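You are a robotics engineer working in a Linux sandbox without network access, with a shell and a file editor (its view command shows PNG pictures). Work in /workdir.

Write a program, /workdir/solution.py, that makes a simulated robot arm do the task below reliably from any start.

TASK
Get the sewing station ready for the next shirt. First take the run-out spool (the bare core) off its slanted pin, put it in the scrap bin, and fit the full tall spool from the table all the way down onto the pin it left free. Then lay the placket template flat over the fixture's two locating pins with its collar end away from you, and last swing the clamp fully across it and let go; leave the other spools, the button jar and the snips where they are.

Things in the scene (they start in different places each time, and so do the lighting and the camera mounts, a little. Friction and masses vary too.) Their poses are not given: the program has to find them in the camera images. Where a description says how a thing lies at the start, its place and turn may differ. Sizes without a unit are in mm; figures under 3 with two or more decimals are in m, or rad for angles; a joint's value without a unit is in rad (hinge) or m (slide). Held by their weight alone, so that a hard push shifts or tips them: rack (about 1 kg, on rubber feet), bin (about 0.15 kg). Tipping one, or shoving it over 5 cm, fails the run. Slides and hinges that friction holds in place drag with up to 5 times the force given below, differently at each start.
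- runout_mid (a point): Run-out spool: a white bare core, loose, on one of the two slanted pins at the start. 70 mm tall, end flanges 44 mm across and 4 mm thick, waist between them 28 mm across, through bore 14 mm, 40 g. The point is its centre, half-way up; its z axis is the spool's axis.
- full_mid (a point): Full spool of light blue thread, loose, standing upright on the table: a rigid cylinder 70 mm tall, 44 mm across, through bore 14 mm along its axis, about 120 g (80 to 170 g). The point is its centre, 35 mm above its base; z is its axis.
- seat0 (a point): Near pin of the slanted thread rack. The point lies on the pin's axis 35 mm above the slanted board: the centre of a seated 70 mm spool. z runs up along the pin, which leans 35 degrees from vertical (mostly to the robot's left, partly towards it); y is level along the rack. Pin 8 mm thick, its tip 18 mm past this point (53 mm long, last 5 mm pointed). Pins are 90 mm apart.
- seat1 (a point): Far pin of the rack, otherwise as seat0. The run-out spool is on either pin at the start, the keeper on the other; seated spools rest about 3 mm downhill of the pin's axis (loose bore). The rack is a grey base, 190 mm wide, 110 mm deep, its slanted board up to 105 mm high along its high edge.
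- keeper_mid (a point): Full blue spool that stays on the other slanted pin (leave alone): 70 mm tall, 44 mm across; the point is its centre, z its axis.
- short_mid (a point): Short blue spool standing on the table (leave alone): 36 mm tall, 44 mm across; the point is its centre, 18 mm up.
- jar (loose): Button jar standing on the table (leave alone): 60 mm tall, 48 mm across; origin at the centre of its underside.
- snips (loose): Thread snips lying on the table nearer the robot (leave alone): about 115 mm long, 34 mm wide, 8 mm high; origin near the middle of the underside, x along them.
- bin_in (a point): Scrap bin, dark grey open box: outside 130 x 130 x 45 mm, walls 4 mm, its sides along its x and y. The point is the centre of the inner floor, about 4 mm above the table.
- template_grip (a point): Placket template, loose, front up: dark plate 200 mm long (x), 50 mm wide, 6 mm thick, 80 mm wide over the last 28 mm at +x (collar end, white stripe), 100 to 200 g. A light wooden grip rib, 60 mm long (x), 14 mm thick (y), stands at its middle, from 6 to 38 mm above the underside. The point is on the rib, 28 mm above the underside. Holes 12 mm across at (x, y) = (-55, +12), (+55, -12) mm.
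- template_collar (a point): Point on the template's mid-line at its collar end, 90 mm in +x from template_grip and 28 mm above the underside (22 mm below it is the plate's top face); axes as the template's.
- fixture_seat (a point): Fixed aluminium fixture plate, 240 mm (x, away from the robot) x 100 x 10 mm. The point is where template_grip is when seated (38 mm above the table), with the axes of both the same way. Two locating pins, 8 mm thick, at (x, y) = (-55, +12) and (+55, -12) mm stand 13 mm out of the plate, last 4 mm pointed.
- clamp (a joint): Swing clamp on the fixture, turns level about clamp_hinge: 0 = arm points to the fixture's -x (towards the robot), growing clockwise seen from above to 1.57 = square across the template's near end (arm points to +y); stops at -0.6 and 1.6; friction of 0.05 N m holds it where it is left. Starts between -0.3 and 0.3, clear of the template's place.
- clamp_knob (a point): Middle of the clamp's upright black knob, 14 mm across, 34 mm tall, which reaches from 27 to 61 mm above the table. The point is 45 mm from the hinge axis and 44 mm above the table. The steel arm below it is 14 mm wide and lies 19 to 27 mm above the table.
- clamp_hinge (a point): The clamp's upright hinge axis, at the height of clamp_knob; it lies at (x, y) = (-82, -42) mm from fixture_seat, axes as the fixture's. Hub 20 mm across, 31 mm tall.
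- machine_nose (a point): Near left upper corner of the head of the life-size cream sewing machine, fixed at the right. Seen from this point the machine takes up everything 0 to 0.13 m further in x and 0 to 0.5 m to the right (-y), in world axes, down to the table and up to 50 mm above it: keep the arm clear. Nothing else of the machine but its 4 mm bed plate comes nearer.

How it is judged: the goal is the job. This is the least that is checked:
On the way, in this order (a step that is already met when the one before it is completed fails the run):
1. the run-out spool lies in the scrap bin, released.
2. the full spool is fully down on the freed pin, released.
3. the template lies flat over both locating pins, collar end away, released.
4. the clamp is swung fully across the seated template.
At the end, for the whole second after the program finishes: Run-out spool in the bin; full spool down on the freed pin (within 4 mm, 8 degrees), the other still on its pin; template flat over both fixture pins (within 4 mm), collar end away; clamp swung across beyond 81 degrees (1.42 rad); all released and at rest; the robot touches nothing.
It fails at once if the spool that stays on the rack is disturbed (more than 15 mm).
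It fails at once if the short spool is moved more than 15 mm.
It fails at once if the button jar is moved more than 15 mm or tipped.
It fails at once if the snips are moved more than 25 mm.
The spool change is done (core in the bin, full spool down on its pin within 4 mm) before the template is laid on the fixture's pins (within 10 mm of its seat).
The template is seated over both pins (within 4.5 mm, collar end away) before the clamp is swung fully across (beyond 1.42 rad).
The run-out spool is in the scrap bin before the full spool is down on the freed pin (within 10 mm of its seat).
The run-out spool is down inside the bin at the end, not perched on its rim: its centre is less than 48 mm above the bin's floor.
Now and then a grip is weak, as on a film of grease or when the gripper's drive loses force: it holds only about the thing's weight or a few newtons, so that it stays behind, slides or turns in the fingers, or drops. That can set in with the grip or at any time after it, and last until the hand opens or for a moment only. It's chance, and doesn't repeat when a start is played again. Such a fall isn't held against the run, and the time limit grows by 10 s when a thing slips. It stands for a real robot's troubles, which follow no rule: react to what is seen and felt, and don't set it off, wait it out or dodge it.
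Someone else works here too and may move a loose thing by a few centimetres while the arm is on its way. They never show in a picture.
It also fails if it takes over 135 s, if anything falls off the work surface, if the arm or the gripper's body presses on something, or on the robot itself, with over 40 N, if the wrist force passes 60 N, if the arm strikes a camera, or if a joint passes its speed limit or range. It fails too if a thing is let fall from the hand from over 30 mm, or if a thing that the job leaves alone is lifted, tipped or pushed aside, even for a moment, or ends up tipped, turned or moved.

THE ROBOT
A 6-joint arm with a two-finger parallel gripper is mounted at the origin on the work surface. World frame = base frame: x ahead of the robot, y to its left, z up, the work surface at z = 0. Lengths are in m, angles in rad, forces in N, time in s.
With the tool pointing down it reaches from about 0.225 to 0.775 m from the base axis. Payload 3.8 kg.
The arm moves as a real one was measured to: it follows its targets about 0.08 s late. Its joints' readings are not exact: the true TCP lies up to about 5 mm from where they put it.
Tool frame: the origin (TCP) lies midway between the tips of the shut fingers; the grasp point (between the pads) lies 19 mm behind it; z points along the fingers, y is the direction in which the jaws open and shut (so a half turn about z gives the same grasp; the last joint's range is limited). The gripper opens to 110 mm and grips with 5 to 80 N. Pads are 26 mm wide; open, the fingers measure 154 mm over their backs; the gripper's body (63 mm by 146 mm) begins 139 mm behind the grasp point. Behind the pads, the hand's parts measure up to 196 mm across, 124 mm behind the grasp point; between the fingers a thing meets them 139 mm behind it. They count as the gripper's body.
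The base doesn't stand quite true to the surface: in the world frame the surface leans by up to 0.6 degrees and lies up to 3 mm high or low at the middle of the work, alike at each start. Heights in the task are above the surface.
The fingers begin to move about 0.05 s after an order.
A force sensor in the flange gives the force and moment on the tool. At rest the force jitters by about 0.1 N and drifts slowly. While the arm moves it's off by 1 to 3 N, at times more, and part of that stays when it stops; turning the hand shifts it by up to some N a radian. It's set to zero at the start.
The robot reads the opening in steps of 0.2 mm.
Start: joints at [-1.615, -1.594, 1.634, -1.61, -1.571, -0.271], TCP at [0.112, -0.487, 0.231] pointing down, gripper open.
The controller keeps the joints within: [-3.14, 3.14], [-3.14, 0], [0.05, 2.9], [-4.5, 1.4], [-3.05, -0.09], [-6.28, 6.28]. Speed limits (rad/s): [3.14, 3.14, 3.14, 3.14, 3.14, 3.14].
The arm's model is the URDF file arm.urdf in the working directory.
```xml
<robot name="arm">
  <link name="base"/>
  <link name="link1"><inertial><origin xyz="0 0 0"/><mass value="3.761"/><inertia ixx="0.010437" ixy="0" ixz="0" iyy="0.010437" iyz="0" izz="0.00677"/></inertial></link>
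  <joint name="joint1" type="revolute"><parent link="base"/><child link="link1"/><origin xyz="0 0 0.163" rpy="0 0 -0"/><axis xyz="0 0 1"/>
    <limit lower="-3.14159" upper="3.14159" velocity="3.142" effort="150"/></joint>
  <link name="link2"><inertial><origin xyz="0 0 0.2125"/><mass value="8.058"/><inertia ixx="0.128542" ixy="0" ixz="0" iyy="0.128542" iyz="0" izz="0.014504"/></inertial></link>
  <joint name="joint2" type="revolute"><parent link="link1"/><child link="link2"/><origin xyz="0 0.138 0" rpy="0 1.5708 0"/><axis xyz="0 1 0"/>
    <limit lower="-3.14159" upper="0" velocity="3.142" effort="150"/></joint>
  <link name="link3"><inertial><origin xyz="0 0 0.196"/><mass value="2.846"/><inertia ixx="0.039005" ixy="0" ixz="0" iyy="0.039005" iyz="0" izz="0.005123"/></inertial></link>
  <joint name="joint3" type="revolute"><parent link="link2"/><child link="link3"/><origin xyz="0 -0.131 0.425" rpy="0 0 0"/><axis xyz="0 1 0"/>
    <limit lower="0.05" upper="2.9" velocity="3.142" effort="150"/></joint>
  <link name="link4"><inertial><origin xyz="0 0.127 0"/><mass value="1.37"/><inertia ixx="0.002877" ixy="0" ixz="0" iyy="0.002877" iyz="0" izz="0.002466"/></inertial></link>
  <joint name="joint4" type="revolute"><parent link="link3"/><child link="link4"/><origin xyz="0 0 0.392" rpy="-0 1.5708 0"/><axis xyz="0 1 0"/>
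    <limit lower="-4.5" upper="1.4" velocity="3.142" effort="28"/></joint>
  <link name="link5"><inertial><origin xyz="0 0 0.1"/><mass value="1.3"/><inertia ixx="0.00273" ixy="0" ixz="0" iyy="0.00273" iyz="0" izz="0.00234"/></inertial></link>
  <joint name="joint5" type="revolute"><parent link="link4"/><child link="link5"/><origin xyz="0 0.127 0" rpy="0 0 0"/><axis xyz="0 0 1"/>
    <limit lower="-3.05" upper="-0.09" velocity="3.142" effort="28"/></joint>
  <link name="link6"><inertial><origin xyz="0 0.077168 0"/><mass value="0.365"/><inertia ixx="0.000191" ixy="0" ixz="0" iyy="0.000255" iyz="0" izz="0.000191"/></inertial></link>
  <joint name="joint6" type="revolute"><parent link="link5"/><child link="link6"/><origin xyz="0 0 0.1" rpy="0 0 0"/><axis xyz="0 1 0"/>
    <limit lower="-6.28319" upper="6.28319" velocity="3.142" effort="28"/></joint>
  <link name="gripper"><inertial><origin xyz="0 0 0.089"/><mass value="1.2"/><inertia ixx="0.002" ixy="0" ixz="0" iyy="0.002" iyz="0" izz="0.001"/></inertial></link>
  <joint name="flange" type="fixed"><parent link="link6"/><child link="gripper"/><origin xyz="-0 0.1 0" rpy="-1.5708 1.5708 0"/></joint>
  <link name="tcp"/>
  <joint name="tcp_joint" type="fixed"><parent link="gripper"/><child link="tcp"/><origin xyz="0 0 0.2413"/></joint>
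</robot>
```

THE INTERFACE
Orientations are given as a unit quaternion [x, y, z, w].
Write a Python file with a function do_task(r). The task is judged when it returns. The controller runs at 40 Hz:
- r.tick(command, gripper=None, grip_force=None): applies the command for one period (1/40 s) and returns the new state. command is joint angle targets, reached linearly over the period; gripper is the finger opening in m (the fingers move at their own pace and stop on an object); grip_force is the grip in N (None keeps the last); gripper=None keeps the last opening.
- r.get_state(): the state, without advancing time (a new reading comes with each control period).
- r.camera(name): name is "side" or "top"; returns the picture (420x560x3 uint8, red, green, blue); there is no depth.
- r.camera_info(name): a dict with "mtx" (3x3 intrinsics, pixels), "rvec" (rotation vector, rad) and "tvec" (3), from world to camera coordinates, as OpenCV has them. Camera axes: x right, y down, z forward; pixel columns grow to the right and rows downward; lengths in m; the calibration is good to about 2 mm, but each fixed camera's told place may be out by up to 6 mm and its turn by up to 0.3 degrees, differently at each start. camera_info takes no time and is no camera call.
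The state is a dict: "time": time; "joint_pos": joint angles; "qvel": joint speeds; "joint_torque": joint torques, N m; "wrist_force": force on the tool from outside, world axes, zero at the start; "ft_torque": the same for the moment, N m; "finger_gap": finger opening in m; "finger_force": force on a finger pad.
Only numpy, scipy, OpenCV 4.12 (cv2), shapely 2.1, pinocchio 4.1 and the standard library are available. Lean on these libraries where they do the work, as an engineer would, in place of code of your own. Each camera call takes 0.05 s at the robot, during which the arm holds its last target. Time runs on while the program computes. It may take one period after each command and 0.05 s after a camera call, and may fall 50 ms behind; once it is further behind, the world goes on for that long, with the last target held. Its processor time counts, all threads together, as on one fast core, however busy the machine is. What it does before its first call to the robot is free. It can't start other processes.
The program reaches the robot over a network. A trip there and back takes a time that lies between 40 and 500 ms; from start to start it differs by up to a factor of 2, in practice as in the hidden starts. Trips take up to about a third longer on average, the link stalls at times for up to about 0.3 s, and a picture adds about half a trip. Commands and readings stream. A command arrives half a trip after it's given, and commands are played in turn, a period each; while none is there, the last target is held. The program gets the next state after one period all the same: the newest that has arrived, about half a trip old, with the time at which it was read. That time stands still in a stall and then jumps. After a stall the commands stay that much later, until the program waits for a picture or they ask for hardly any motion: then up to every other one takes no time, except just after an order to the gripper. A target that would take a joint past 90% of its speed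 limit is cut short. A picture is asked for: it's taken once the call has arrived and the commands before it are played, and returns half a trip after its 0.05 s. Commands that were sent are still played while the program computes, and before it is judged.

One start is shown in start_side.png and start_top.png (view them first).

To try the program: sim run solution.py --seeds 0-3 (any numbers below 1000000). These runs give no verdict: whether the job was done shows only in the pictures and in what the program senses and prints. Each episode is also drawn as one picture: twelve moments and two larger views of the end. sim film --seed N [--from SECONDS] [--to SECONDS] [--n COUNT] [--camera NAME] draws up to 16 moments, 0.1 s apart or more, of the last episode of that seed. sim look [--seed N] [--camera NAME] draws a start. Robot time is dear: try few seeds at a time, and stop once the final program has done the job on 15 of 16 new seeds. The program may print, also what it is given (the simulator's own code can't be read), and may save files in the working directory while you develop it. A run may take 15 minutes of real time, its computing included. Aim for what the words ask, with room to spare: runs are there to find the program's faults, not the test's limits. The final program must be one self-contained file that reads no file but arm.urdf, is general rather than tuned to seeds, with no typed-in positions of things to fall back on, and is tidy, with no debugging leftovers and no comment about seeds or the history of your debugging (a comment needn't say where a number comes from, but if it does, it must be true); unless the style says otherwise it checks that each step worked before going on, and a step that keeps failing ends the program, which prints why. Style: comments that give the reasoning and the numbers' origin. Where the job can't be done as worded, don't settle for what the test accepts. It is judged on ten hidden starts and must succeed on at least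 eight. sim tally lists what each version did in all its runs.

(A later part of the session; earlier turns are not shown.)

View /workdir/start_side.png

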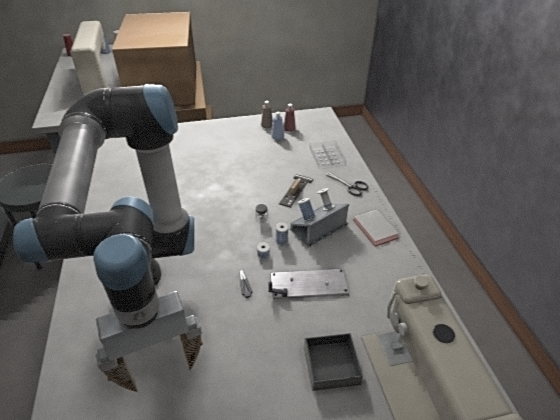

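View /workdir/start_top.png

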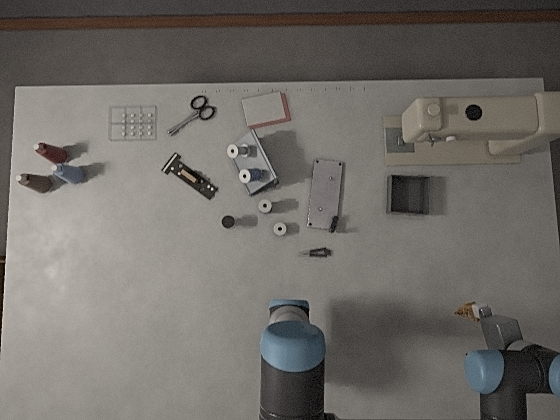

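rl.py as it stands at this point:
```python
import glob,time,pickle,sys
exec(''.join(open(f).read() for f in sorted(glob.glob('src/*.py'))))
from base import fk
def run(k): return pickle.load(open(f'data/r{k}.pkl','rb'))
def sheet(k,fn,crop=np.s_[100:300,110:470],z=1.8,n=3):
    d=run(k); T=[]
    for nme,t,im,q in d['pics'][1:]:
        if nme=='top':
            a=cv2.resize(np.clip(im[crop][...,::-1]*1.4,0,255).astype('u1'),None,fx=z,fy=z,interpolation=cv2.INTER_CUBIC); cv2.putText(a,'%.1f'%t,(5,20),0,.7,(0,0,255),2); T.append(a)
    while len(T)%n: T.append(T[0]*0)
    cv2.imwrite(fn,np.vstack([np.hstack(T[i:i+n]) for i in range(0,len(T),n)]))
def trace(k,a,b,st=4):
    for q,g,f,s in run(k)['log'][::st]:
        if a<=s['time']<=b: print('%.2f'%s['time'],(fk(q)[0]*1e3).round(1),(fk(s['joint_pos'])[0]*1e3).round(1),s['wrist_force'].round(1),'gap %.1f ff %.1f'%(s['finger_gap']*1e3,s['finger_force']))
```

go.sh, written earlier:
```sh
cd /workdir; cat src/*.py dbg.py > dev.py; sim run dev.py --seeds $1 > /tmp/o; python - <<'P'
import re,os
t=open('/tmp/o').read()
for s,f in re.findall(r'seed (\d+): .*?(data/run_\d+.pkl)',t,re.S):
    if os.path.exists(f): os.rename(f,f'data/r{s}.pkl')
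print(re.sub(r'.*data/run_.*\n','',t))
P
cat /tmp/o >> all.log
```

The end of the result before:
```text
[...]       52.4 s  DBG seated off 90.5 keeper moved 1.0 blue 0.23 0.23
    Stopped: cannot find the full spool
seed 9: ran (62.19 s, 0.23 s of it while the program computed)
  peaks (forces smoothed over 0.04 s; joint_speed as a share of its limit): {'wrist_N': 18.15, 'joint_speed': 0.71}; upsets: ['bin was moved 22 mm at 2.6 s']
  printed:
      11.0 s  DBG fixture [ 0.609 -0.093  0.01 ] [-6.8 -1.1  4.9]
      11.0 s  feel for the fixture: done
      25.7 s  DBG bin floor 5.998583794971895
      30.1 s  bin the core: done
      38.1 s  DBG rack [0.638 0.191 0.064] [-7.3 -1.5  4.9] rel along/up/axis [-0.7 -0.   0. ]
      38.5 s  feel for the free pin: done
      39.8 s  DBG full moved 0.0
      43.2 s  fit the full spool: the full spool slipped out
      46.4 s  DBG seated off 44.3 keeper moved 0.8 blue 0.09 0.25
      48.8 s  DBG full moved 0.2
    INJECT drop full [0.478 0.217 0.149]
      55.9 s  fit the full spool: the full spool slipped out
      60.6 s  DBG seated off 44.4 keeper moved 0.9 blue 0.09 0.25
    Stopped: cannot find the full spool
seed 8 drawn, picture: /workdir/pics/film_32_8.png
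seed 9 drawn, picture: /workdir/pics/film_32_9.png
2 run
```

```bash
cd /workdir; python -c "
from rl import *
trace(9,40.5,44,3);print();trace(7,27.5,36.5,6)
T=[]
for k in (6,7,8,9):
    im=[p for p in run(k)['pics'] if p[0]=='top'][-1 if k!=7 else 4][2]
    T.append(cv2.resize(np.clip(im[90:340,110:470,::-1]*1.4,0,255).astype('u1'),None,fx=2.6,fy=2.6,interpolation=cv2.INTER_CUBIC))
cv2.imwrite('/tmp/a.png',np.vstack([np.hstack(T[:2]),np.hstack(T[2:])]))
"
```

View /tmp/a.png

```text
40.50 [477.3 216.1  95.2] [467.  220.4  97.4] [-4.2  0.   0.5] gap 66.1 ff 0.0
40.58 [477.3 216.1  92.7] [474.9 217.   96.6] [-2.8 -0.6 -1.5] gap 66.1 ff 0.0
40.65 [477.3 216.1  88. ] [477.7 215.7  96. ] [-3.7 -0.8 -1.2] gap 66.1 ff 0.0
40.73 [477.3 216.1  81.1] [477.9 215.6  95.7] [-5.7  0.3 -1. ] gap 66.1 ff 0.0
40.80 [477.3 216.1  72.8] [477.6 215.9  95.1] [-6.1  0.4 -0.3] gap 66.1 ff 0.0
40.88 [477.3 216.1  64. ] [477.5 216.1  92.9] [-5.9  0.4 -0.2] gap 66.1 ff 0.0
40.95 [477.3 216.1  55.7] [477.5 216.1  88.4] [-5.3 -0.3  0.5] gap 66.1 ff 0.0
41.02 [477.3 216.1  48.9] [477.5 216.2  81.8] [-6.1  0.4  0.1] gap 66.1 ff 0.0
41.11 [477.3 216.1  44.1] [477.4 216.2  72.8] [-5.9  0.8 -0.1] gap 66.1 ff 0.0
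41.17 [477.3 216.1  41.6] [477.4 216.1  65. ] [-5.7  0.1  0.4] gap 66.1 ff 0.0
41.25 [477.3 216.1  40.9] [477.3 216.1  56.7] [-5.8  0.2 -0.8] gap 66.1 ff 0.0
41.33 [477.3 216.1  40.9] [477.2 216.1  49. ] [-5.7  0.7 -1.3] gap 66.1 ff 0.0
41.40 [477.3 216.1  40.9] [477.2 216.1  44.7] [-5.4  1.  -0.8] gap 66.1 ff 0.0
41.48 [477.3 216.1  40.9] [477.2 216.1  41.9] [-5.7  1.1 -0.9] gap 66.1 ff 0.0
41.56 [477.3 216.1  40.9] [477.2 216.1  40.9] [-5.8  0.7 -0.4] gap 66.1 ff 0.0
41.62 [477.3 216.1  40.9] [477.3 216.1  40.9] [-5.8  1.  -0.4] gap 66.1 ff 0.0
41.70 [477.3 216.1  40.9] [477.3 216.1  40.9] [-5.7  0.8 -0.3] gap 66.1 ff 0.0
41.78 [477.3 216.1  40.9] [477.3 216.1  40.9] [-5.8  0.7 -0.3] gap 66.1 ff 0.0
41.86 [477.3 216.1  40.9] [477.3 216.1  40.9] [-5.7  1.  -0.3] gap 65.1 ff 0.0
41.92 [477.3 216.1  40.9] [477.3 216.1  40.9] [-5.9  0.8 -0.4] gap 59.4 ff 0.0
42.00 [477.3 216.1  40.9] [477.3 216.1  40.9] [-5.6  0.9 -0.2] gap 51.0 ff 0.0
42.08 [477.3 216.1  40.9] [477.3 216.1  40.9] [-3.1  3.3  1.3] gap 42.2 ff 5.7
42.16 [477.3 216.1  40.9] [477.3 216.1  40.9] [-5.7  0.9 -0.2] gap 41.0 ff 20.0
42.23 [477.3 216.1  40.9] [477.3 216.1  40.9] [-5.5  0.7 -0. ] gap 41.0 ff 20.0
42.30 [477.3 216.1  41. ] [477.3 216.1  40.9] [-5.6  0.7 -0.2] gap 42.5 ff 4.0
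42.38 [477.3 216.1  43.1] [477.3 216.1  40.9] [-5.9  0.7 -0.2] gap 42.5 ff 3.4
42.45 [477.3 216.1  50.1] [477.3 216.1  40.9] [-5.7  0.6 -0.2] gap 42.5 ff 3.3
42.52 [477.3 216.1  61.7] [477.3 216.1  40.9] [-5.7  0.6 -0.3] gap 42.5 ff 3.3
42.60 [477.3 216.1  75.6] [477.3 216.1  41. ] [-5.9  0.7 -0.9] gap 42.5 ff 3.3
42.68 [477.3 216.1  88.3] [477.1 216.1  43. ] [-5.5  0.9 -2.7] gap 42.5 ff 3.3
42.75 [477.3 216.1  97.1] [477.  216.1  48.3] [-5.5  0.1 -3.2] gap 42.3 ff 3.3
42.83 [477.3 216.1 100.6] [477.  216.1  60.3] [-5.5  0.4 -2.2] gap 42.2 ff 3.3
42.91 [477.3 216.1 100.9] [477.2 216.1  73.9] [-5.7  0.6 -1.3] gap 39.0 ff 0.8
42.98 [477.3 216.1 100.9] [477.5 216.2  85.5] [-5.4  0.9  0.7] gap 10.1 ff 0.0
43.06 [477.3 216.1 100.9] [477.7 216.2  96.1] [-5.7  0.7 -0.4] gap 1.8 ff 0.0
43.12 [477.3 216.1 100.9] [477.7 216.2 100.1] [-5.   0.5 -0.4] gap 0.5 ff 0.0
43.21 [477.3 216.1 100.9] [477.5 216.2 101.1] [-5.4  0.2 -1.3] gap 0.5 ff 0.0
43.27 [477.3 216.1 100.9] [477.4 216.1 101. ] [-5.4  0.6 -1.5] gap 0.5 ff 0.0
43.35 [477.3 216.1 100.9] [477.3 216.1 101. ] [-5.4  0.7 -1.3] gap 0.5 ff 0.0
43.43 [477.3 216.1 102.1] [477.3 216.1 100.9] [-5.6  0.5 -1.4] gap 0.5 ff 0.0
43.49 [477.3 216.1 112.6] [477.3 216.1 100.9] [-5.4  0.6 -1.3] gap 0.5 ff 0.0
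43.58 [477.3 216.1 129.3] [477.3 216.1 100.9] [-5.4  0.8 -1.5] gap 0.5 ff 0.0
43.66 [477.3 216.1 139.8] [477.3 216.1 100.9] [-5.7  0.7 -1.2] gap 1.0 ff 0.0
43.73 [477.3 216.1 140.9] [477.1 216.1 101.9] [-5.8  0.9 -3.3] gap 17.4 ff 0.0
43.81 [477.  215.5 141. ] [476.7 216.  111.4] [-5.9  0.6 -3.3] gap 49.1 ff 0.0
43.87 [475.6 212.8 141.4] [477.1 216.1 123.4] [-5.6  1.   0.3] gap 61.1 ff 0.0
43.95 [472.5 206.9 142.2] [477.8 216.2 137.6] [-5.5  0.   1.7] gap 65.1 ff 0.0

27.64 [628.5 127.9 187.4] [611.9 108.2 188.8] [-3.9  1.4 -2.3] gap 30.0 ff 0.0
27.79 [629.3 128.8 187.3] [621.5 119.6 187.9] [-3.8  0.5 -1.5] gap 30.0 ff 0.0
27.93 [629.3 128.8 180.3] [626.4 125.5 187.5] [-3.7  0.9 -2.1] gap 30.0 ff 0.0
28.08 [629.3 128.8 150.7] [628.9 128.4 187.2] [-4.5  0.7 -1.7] gap 30.0 ff 0.0
28.24 [629.4 128.6 147. ] [629.4 128.9 186.6] [-4.5  1.2  0.3] gap 30.0 ff 0.0
28.39 [630.9 125.  141.3] [629.5 128.9 165.2] [-3.8  1.5 -4.2] gap 30.0 ff 0.0
28.52 [634.5 115.9 127.4] [628.9 128.7 148. ] [-4.3  1.7 -3.2] gap 30.0 ff 0.0
28.68 [639.2 104.5 109.8] [629.7 127.9 145.8] [-4.4  2.2 -1.3] gap 30.0 ff 0.0
28.83 [642.9  95.5  95.9] [632.1 122.4 137.5] [-4.   2.8 -0.9] gap 30.0 ff 0.0
28.98 [644.4  91.8  90.2] [636.2 112.2 121.6] [-4.4  0.5 -1. ] gap 30.0 ff 0.0
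29.14 [644.4  91.6  89.9] [640.7 100.5 103.6] [-4.1  1.3 -1.5] gap 30.0 ff 0.0
29.28 [644.4  91.6  89.9] [643.4  93.7  93. ] [-4.5  1.1 -1.6] gap 30.0 ff 0.0
29.43 [644.4  91.6  89.9] [644.3  91.6  89.9] [-3.8  1.6 -1.7] gap 30.0 ff 0.0
29.58 [644.4  91.6  89.9] [644.4  91.6  89.9] [-3.8  1.7 -1.5] gap 30.0 ff 0.0
29.73 [644.4  91.6  89.9] [644.4  91.6  89.9] [-4.   1.7 -1.6] gap 30.0 ff 0.0
29.89 [644.4  91.6  89.9] [644.4  91.6  89.9] [-4.1  1.7 -1.7] gap 30.0 ff 0.0
30.04 [644.4  91.6  89.9] [644.4  91.6  89.9] [-4.   1.7 -1.6] gap 20.4 ff 0.0
30.19 [644.4  91.6  89.9] [644.4  91.6  89.9] [-3.8  1.4 -1.5] gap 17.1 ff 0.0
30.34 [644.4  91.6  89.9] [644.4  91.6  90. ] [-3.9  1.6 -1.7] gap 16.1 ff 0.0
30.48 [644.4  91.6  89.9] [644.4  91.6  89.9] [-3.9  1.6 -1.4] gap 15.3 ff 0.0
30.64 [644.4  91.6  89.9] [644.4  91.6  89.9] [-4.   1.6 -1.7] gap 14.3 ff 0.0
30.78 [644.4  91.6  89.9] [644.4  91.6  89.9] [-4.1  1.3 -1.6] gap 13.4 ff 0.0
30.93 [644.4  91.6  89.9] [644.4  91.6  89.9] [-4.1  1.6 -1.6] gap 12.6 ff 0.0
31.09 [644.4  91.6  89.9] [644.4  91.6  89.9] [-4.   1.7 -1.6] gap 11.6 ff 0.0
31.23 [644.4  91.6  89.9] [644.4  91.6  89.9] [-4.   1.5 -1.7] gap 10.8 ff 0.0
31.38 [644.4  91.6  89.9] [644.4  91.6  89.9] [-3.9  1.6 -1.4] gap 9.8 ff 0.0
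31.54 [644.4  91.6  89.9] [644.5  91.6  90. ] [-3.6  1.  -1.3] gap 9.0 ff 0.4
31.69 [644.4  91.6  89.9] [644.5  91.4  90.1] [-3.6  0.5 -0.6] gap 8.0 ff 0.8
31.84 [644.4  91.6  89.9] [644.6  91.3  90.2] [-3.4 -0.3 -0.5] gap 7.1 ff 1.4
31.98 [644.4  91.6  89.9] [644.6  91.3  90.3] [-3.3 -0.8 -0.2] gap 6.5 ff 2.6
32.14 [644.4  91.6  89.9] [644.6  91.3  90.3] [-3.4 -0.8  0. ] gap 6.5 ff 2.7
32.29 [644.4  91.6  89.9] [644.6  91.3  90.2] [-4.   1.7 -1.4] gap 9.5 ff 0.0
32.44 [644.4  91.6  89.9] [644.4  91.6  89.9] [-4.1  1.8 -1.6] gap 28.9 ff 0.0
32.58 [644.4  91.6  89.9] [644.4  91.6  89.9] [-4.3  1.7 -1.6] gap 29.9 ff 0.0
32.73 [644.4  91.6  89.9] [644.4  91.6  89.9] [-3.9  1.1 -1.6] gap 30.0 ff 0.0
32.89 [644.4  91.6  89.9] [644.4  91.6  89.9] [-4.8  1.7 -1.8] gap 30.0 ff 0.0
33.04 [644.4  91.6  89.9] [644.4  91.6  89.9] [-6.1  1.2 -1.2] gap 30.0 ff 0.0
33.19 [644.4  91.6  89.9] [644.4  91.6  89.9] [-5.  -0.3 -1.4] gap 30.0 ff 0.0
33.34 [644.4  91.6  89.9] [644.4  91.6  89.9] [-4.3 -0.7 -0.2] gap 30.0 ff 0.0
33.49 [644.4  91.6  89.9] [644.4  91.6  89.9] [-4.7 -1.6  0.1] gap 30.0 ff 0.0
33.63 [644.4  91.6  89.9] [644.4  91.6  89.9] [-5.1 -1.4  0.2] gap 30.0 ff 0.0
33.78 [644.4  91.6  89.9] [644.4  91.6  89.9] [-4.8 -1.9  0.4] gap 30.0 ff 0.0
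33.94 [644.4  91.6  89.9] [644.4  91.6  89.9] [-4.7 -1.8  0.5] gap 23.2 ff 0.0
34.09 [644.4  91.6  89.9] [644.4  91.6  89.9] [-4.5 -1.7 -0. ] gap 17.4 ff 0.0
34.24 [644.4  91.6  89.9] [644.4  91.6  89.9] [-4.7 -2.1  0.4] gap 16.3 ff 0.0
34.39 [644.4  91.6  89.9] [644.4  91.6  89.9] [-4.8 -1.7  0.5] gap 15.4 ff 0.0
34.54 [644.4  91.6  89.9] [644.4  91.6  89.9] [-4.7 -1.9  0.4] gap 14.4 ff 0.0
34.69 [644.4  91.6  89.9] [644.4  91.6  90. ] [-4.5 -1.8  0.4] gap 13.6 ff 0.0
34.84 [644.4  91.6  89.9] [644.4  91.6  89.9] [-4.5 -2.   0.3] gap 12.6 ff 0.0
34.99 [644.4  91.6  89.9] [644.4  91.6  89.9] [-4.8 -2.   0.4] gap 11.8 ff 0.0
35.13 [644.4  91.6  89.9] [644.4  91.6  89.9] [-4.6 -2.   0.3] gap 11.0 ff 0.0
35.29 [644.4  91.6  89.9] [644.4  91.6  89.9] [-4.8 -1.9  0.2] gap 10.0 ff 0.0
35.43 [644.4  91.6  89.9] [644.4  91.6  89.9] [-4.7 -1.9  0.3] gap 9.1 ff 0.0
35.58 [644.4  91.6  89.9] [644.4  91.6  90. ] [-4.3 -1.8  0.3] gap 8.1 ff 0.2
35.74 [644.4  91.6  89.9] [644.5  91.7  90. ] [-3.5 -1.5  0. ] gap 7.3 ff 1.0
35.89 [644.4  91.6  89.9] [644.6  91.7  90. ] [-2.9 -1.4 -0.3] gap 6.5 ff 2.9
36.04 [644.4  91.6  89.9] [644.6  91.7  90. ] [-2.1 -1.2 -0.6] gap 6.0 ff 5.0
36.19 [644.4  91.6  89.9] [644.6  91.7  90. ] [-2.1 -1.2 -0.8] gap 6.0 ff 5.0
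36.33 [644.4  91.6  89.9] [644.6  91.7  90. ] [-2.  -1.1 -0.5] gap 6.0 ff 5.0
36.49 [644.3  92.1  90.6] [644.6  91.7  90. ] [-2.2 -0.9 -0.6] gap 6.0 ff 5.0
```

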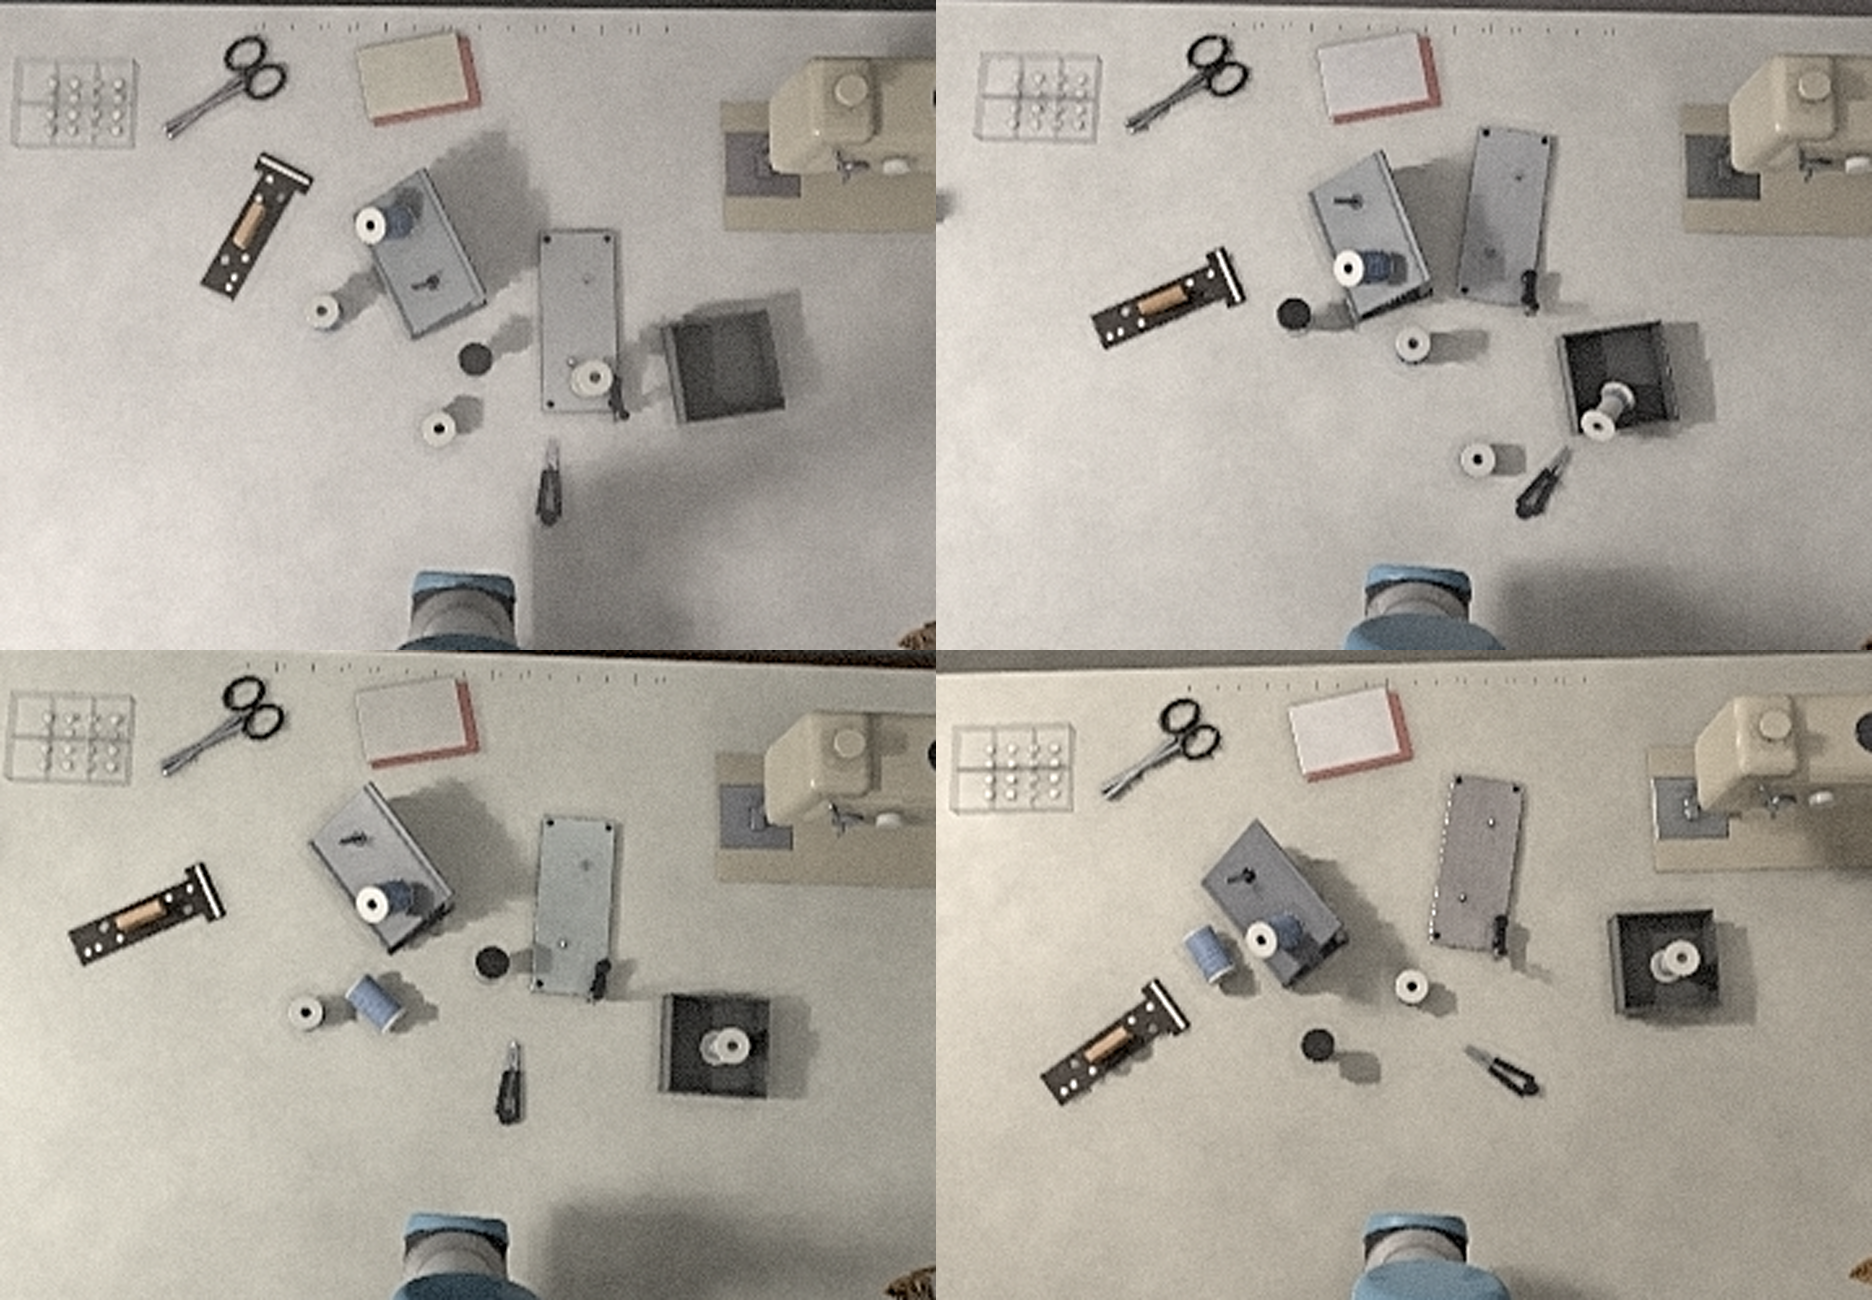

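```bash
cd /workdir; bash go.sh 10-14 core=0.2 | grep -v DBG; python -c "
from rl import *
T=[];D=[]
for k in range(10,15):
    d=run(k); P=[p for p in d['pics'] if p[0]=='top']; im=[p for p in P if p[1]<30][-1][2]; im0=(P[0][2]*.5+P[1][2]*.5)
    f=lambda im:cv2.resize(np.clip(im[120:320,150:450,::-1],0,255).astype('u1'),None,fx=2.2,fy=2.2,interpolation=cv2.INTER_CUBIC)
    T.append(np.hstack([f(im*1.4),f(128+2*(im-im0))]))
cv2.imwrite('/tmp/a.png',np.vstack(T))
"
```

View /tmp/a.png

```text
seed 10: stopped at 45.58 s: the force at the wrist passed 60 N (45.58 s, 0.27 s of it while the program computed)
  peaks (forces smoothed over 0.04 s; joint_speed as a share of its limit): {'wrist_N': 60.48, 'joint_speed': 0.71}
  printed:
      13.0 s  feel for the fixture: done
    INJECT drop core [0.576 0.12  0.26 ]
      24.6 s  bin the core: the core slipped out
      34.0 s  bin the core: the fingers closed to 0 mm on the core
seed 11: ran (36.83 s, 0.26 s of it while the program computed)
  peaks (forces smoothed over 0.04 s; joint_speed as a share of its limit): {'wrist_N': 41.16, 'joint_speed': 0.72}
  printed:
      10.2 s  feel for the fixture: done
    INJECT drop core [0.534 0.161 0.261]
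      21.7 s  bin the core: the core slipped out
      29.5 s  bin the core: the hand ran into something
    Stopped: cannot find the core
seed 12: ran (25.22 s, 0.17 s of it while the program computed)
  peaks (forces smoothed over 0.04 s; joint_speed as a share of its limit): {'wrist_N': 21.48, 'joint_speed': 0.71}
  printed:
      10.8 s  feel for the fixture: done
    INJECT drop core [0.598 0.103 0.261]
      22.2 s  bin the core: the core slipped out
    Stopped: cannot find the core
seed 13: ran (26.56 s, 0.16 s of it while the program computed)
  peaks (forces smoothed over 0.04 s; joint_speed as a share of its limit): {'wrist_N': 17.37, 'joint_speed': 0.71}; upsets: ['bin was moved 32 mm at 2.8 s']
  printed:
      12.2 s  feel for the fixture: done
    INJECT drop core [0.506 0.015 0.24 ]
      23.1 s  bin the core: the core slipped out
    Stopped: cannot find the core
seed 14: ran (26.65 s, 0.13 s of it while the program computed)
  peaks (forces smoothed over 0.04 s; joint_speed as a share of its limit): {'wrist_N': 19.44, 'joint_speed': 0.71}
  printed:
      12.6 s  feel for the fixture: done
    INJECT drop core [0.445 0.095 0.261]
      23.3 s  bin the core: the core slipped out
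    Stopped: cannot find the core
seed 10 drawn, picture: /workdir/pics/film_37_10.png
seed 11 drawn, picture: /workdir/pics/film_37_11.png
seed 12 drawn, picture: /workdir/pics/film_37_12.png
seed 13 drawn, picture: /workdir/pics/film_37_13.png
seed 14 drawn, picture: /workdir/pics/film_37_14.png
5 run

Traceback (most recent call last):
  File "<string>", line 5, in <module>
    d=run(k); P=[p for p in d['pics'] if p[0]=='top']; im=[p for p in P if p[1]<30][-1][2]; im0=(P[0][2]*.5+P[1][2]*.5)
  File "/workdir/rl.py", line 4, in run
    def run(k): return pickle.load(open(f'data/r{k}.pkl','rb'))
                                   ~~~~^^^^^^^^^^^^^^^^^^^^^^^
FileNotFoundError: [Errno 2] No such file or directory: 'data/r11.pkl'
```

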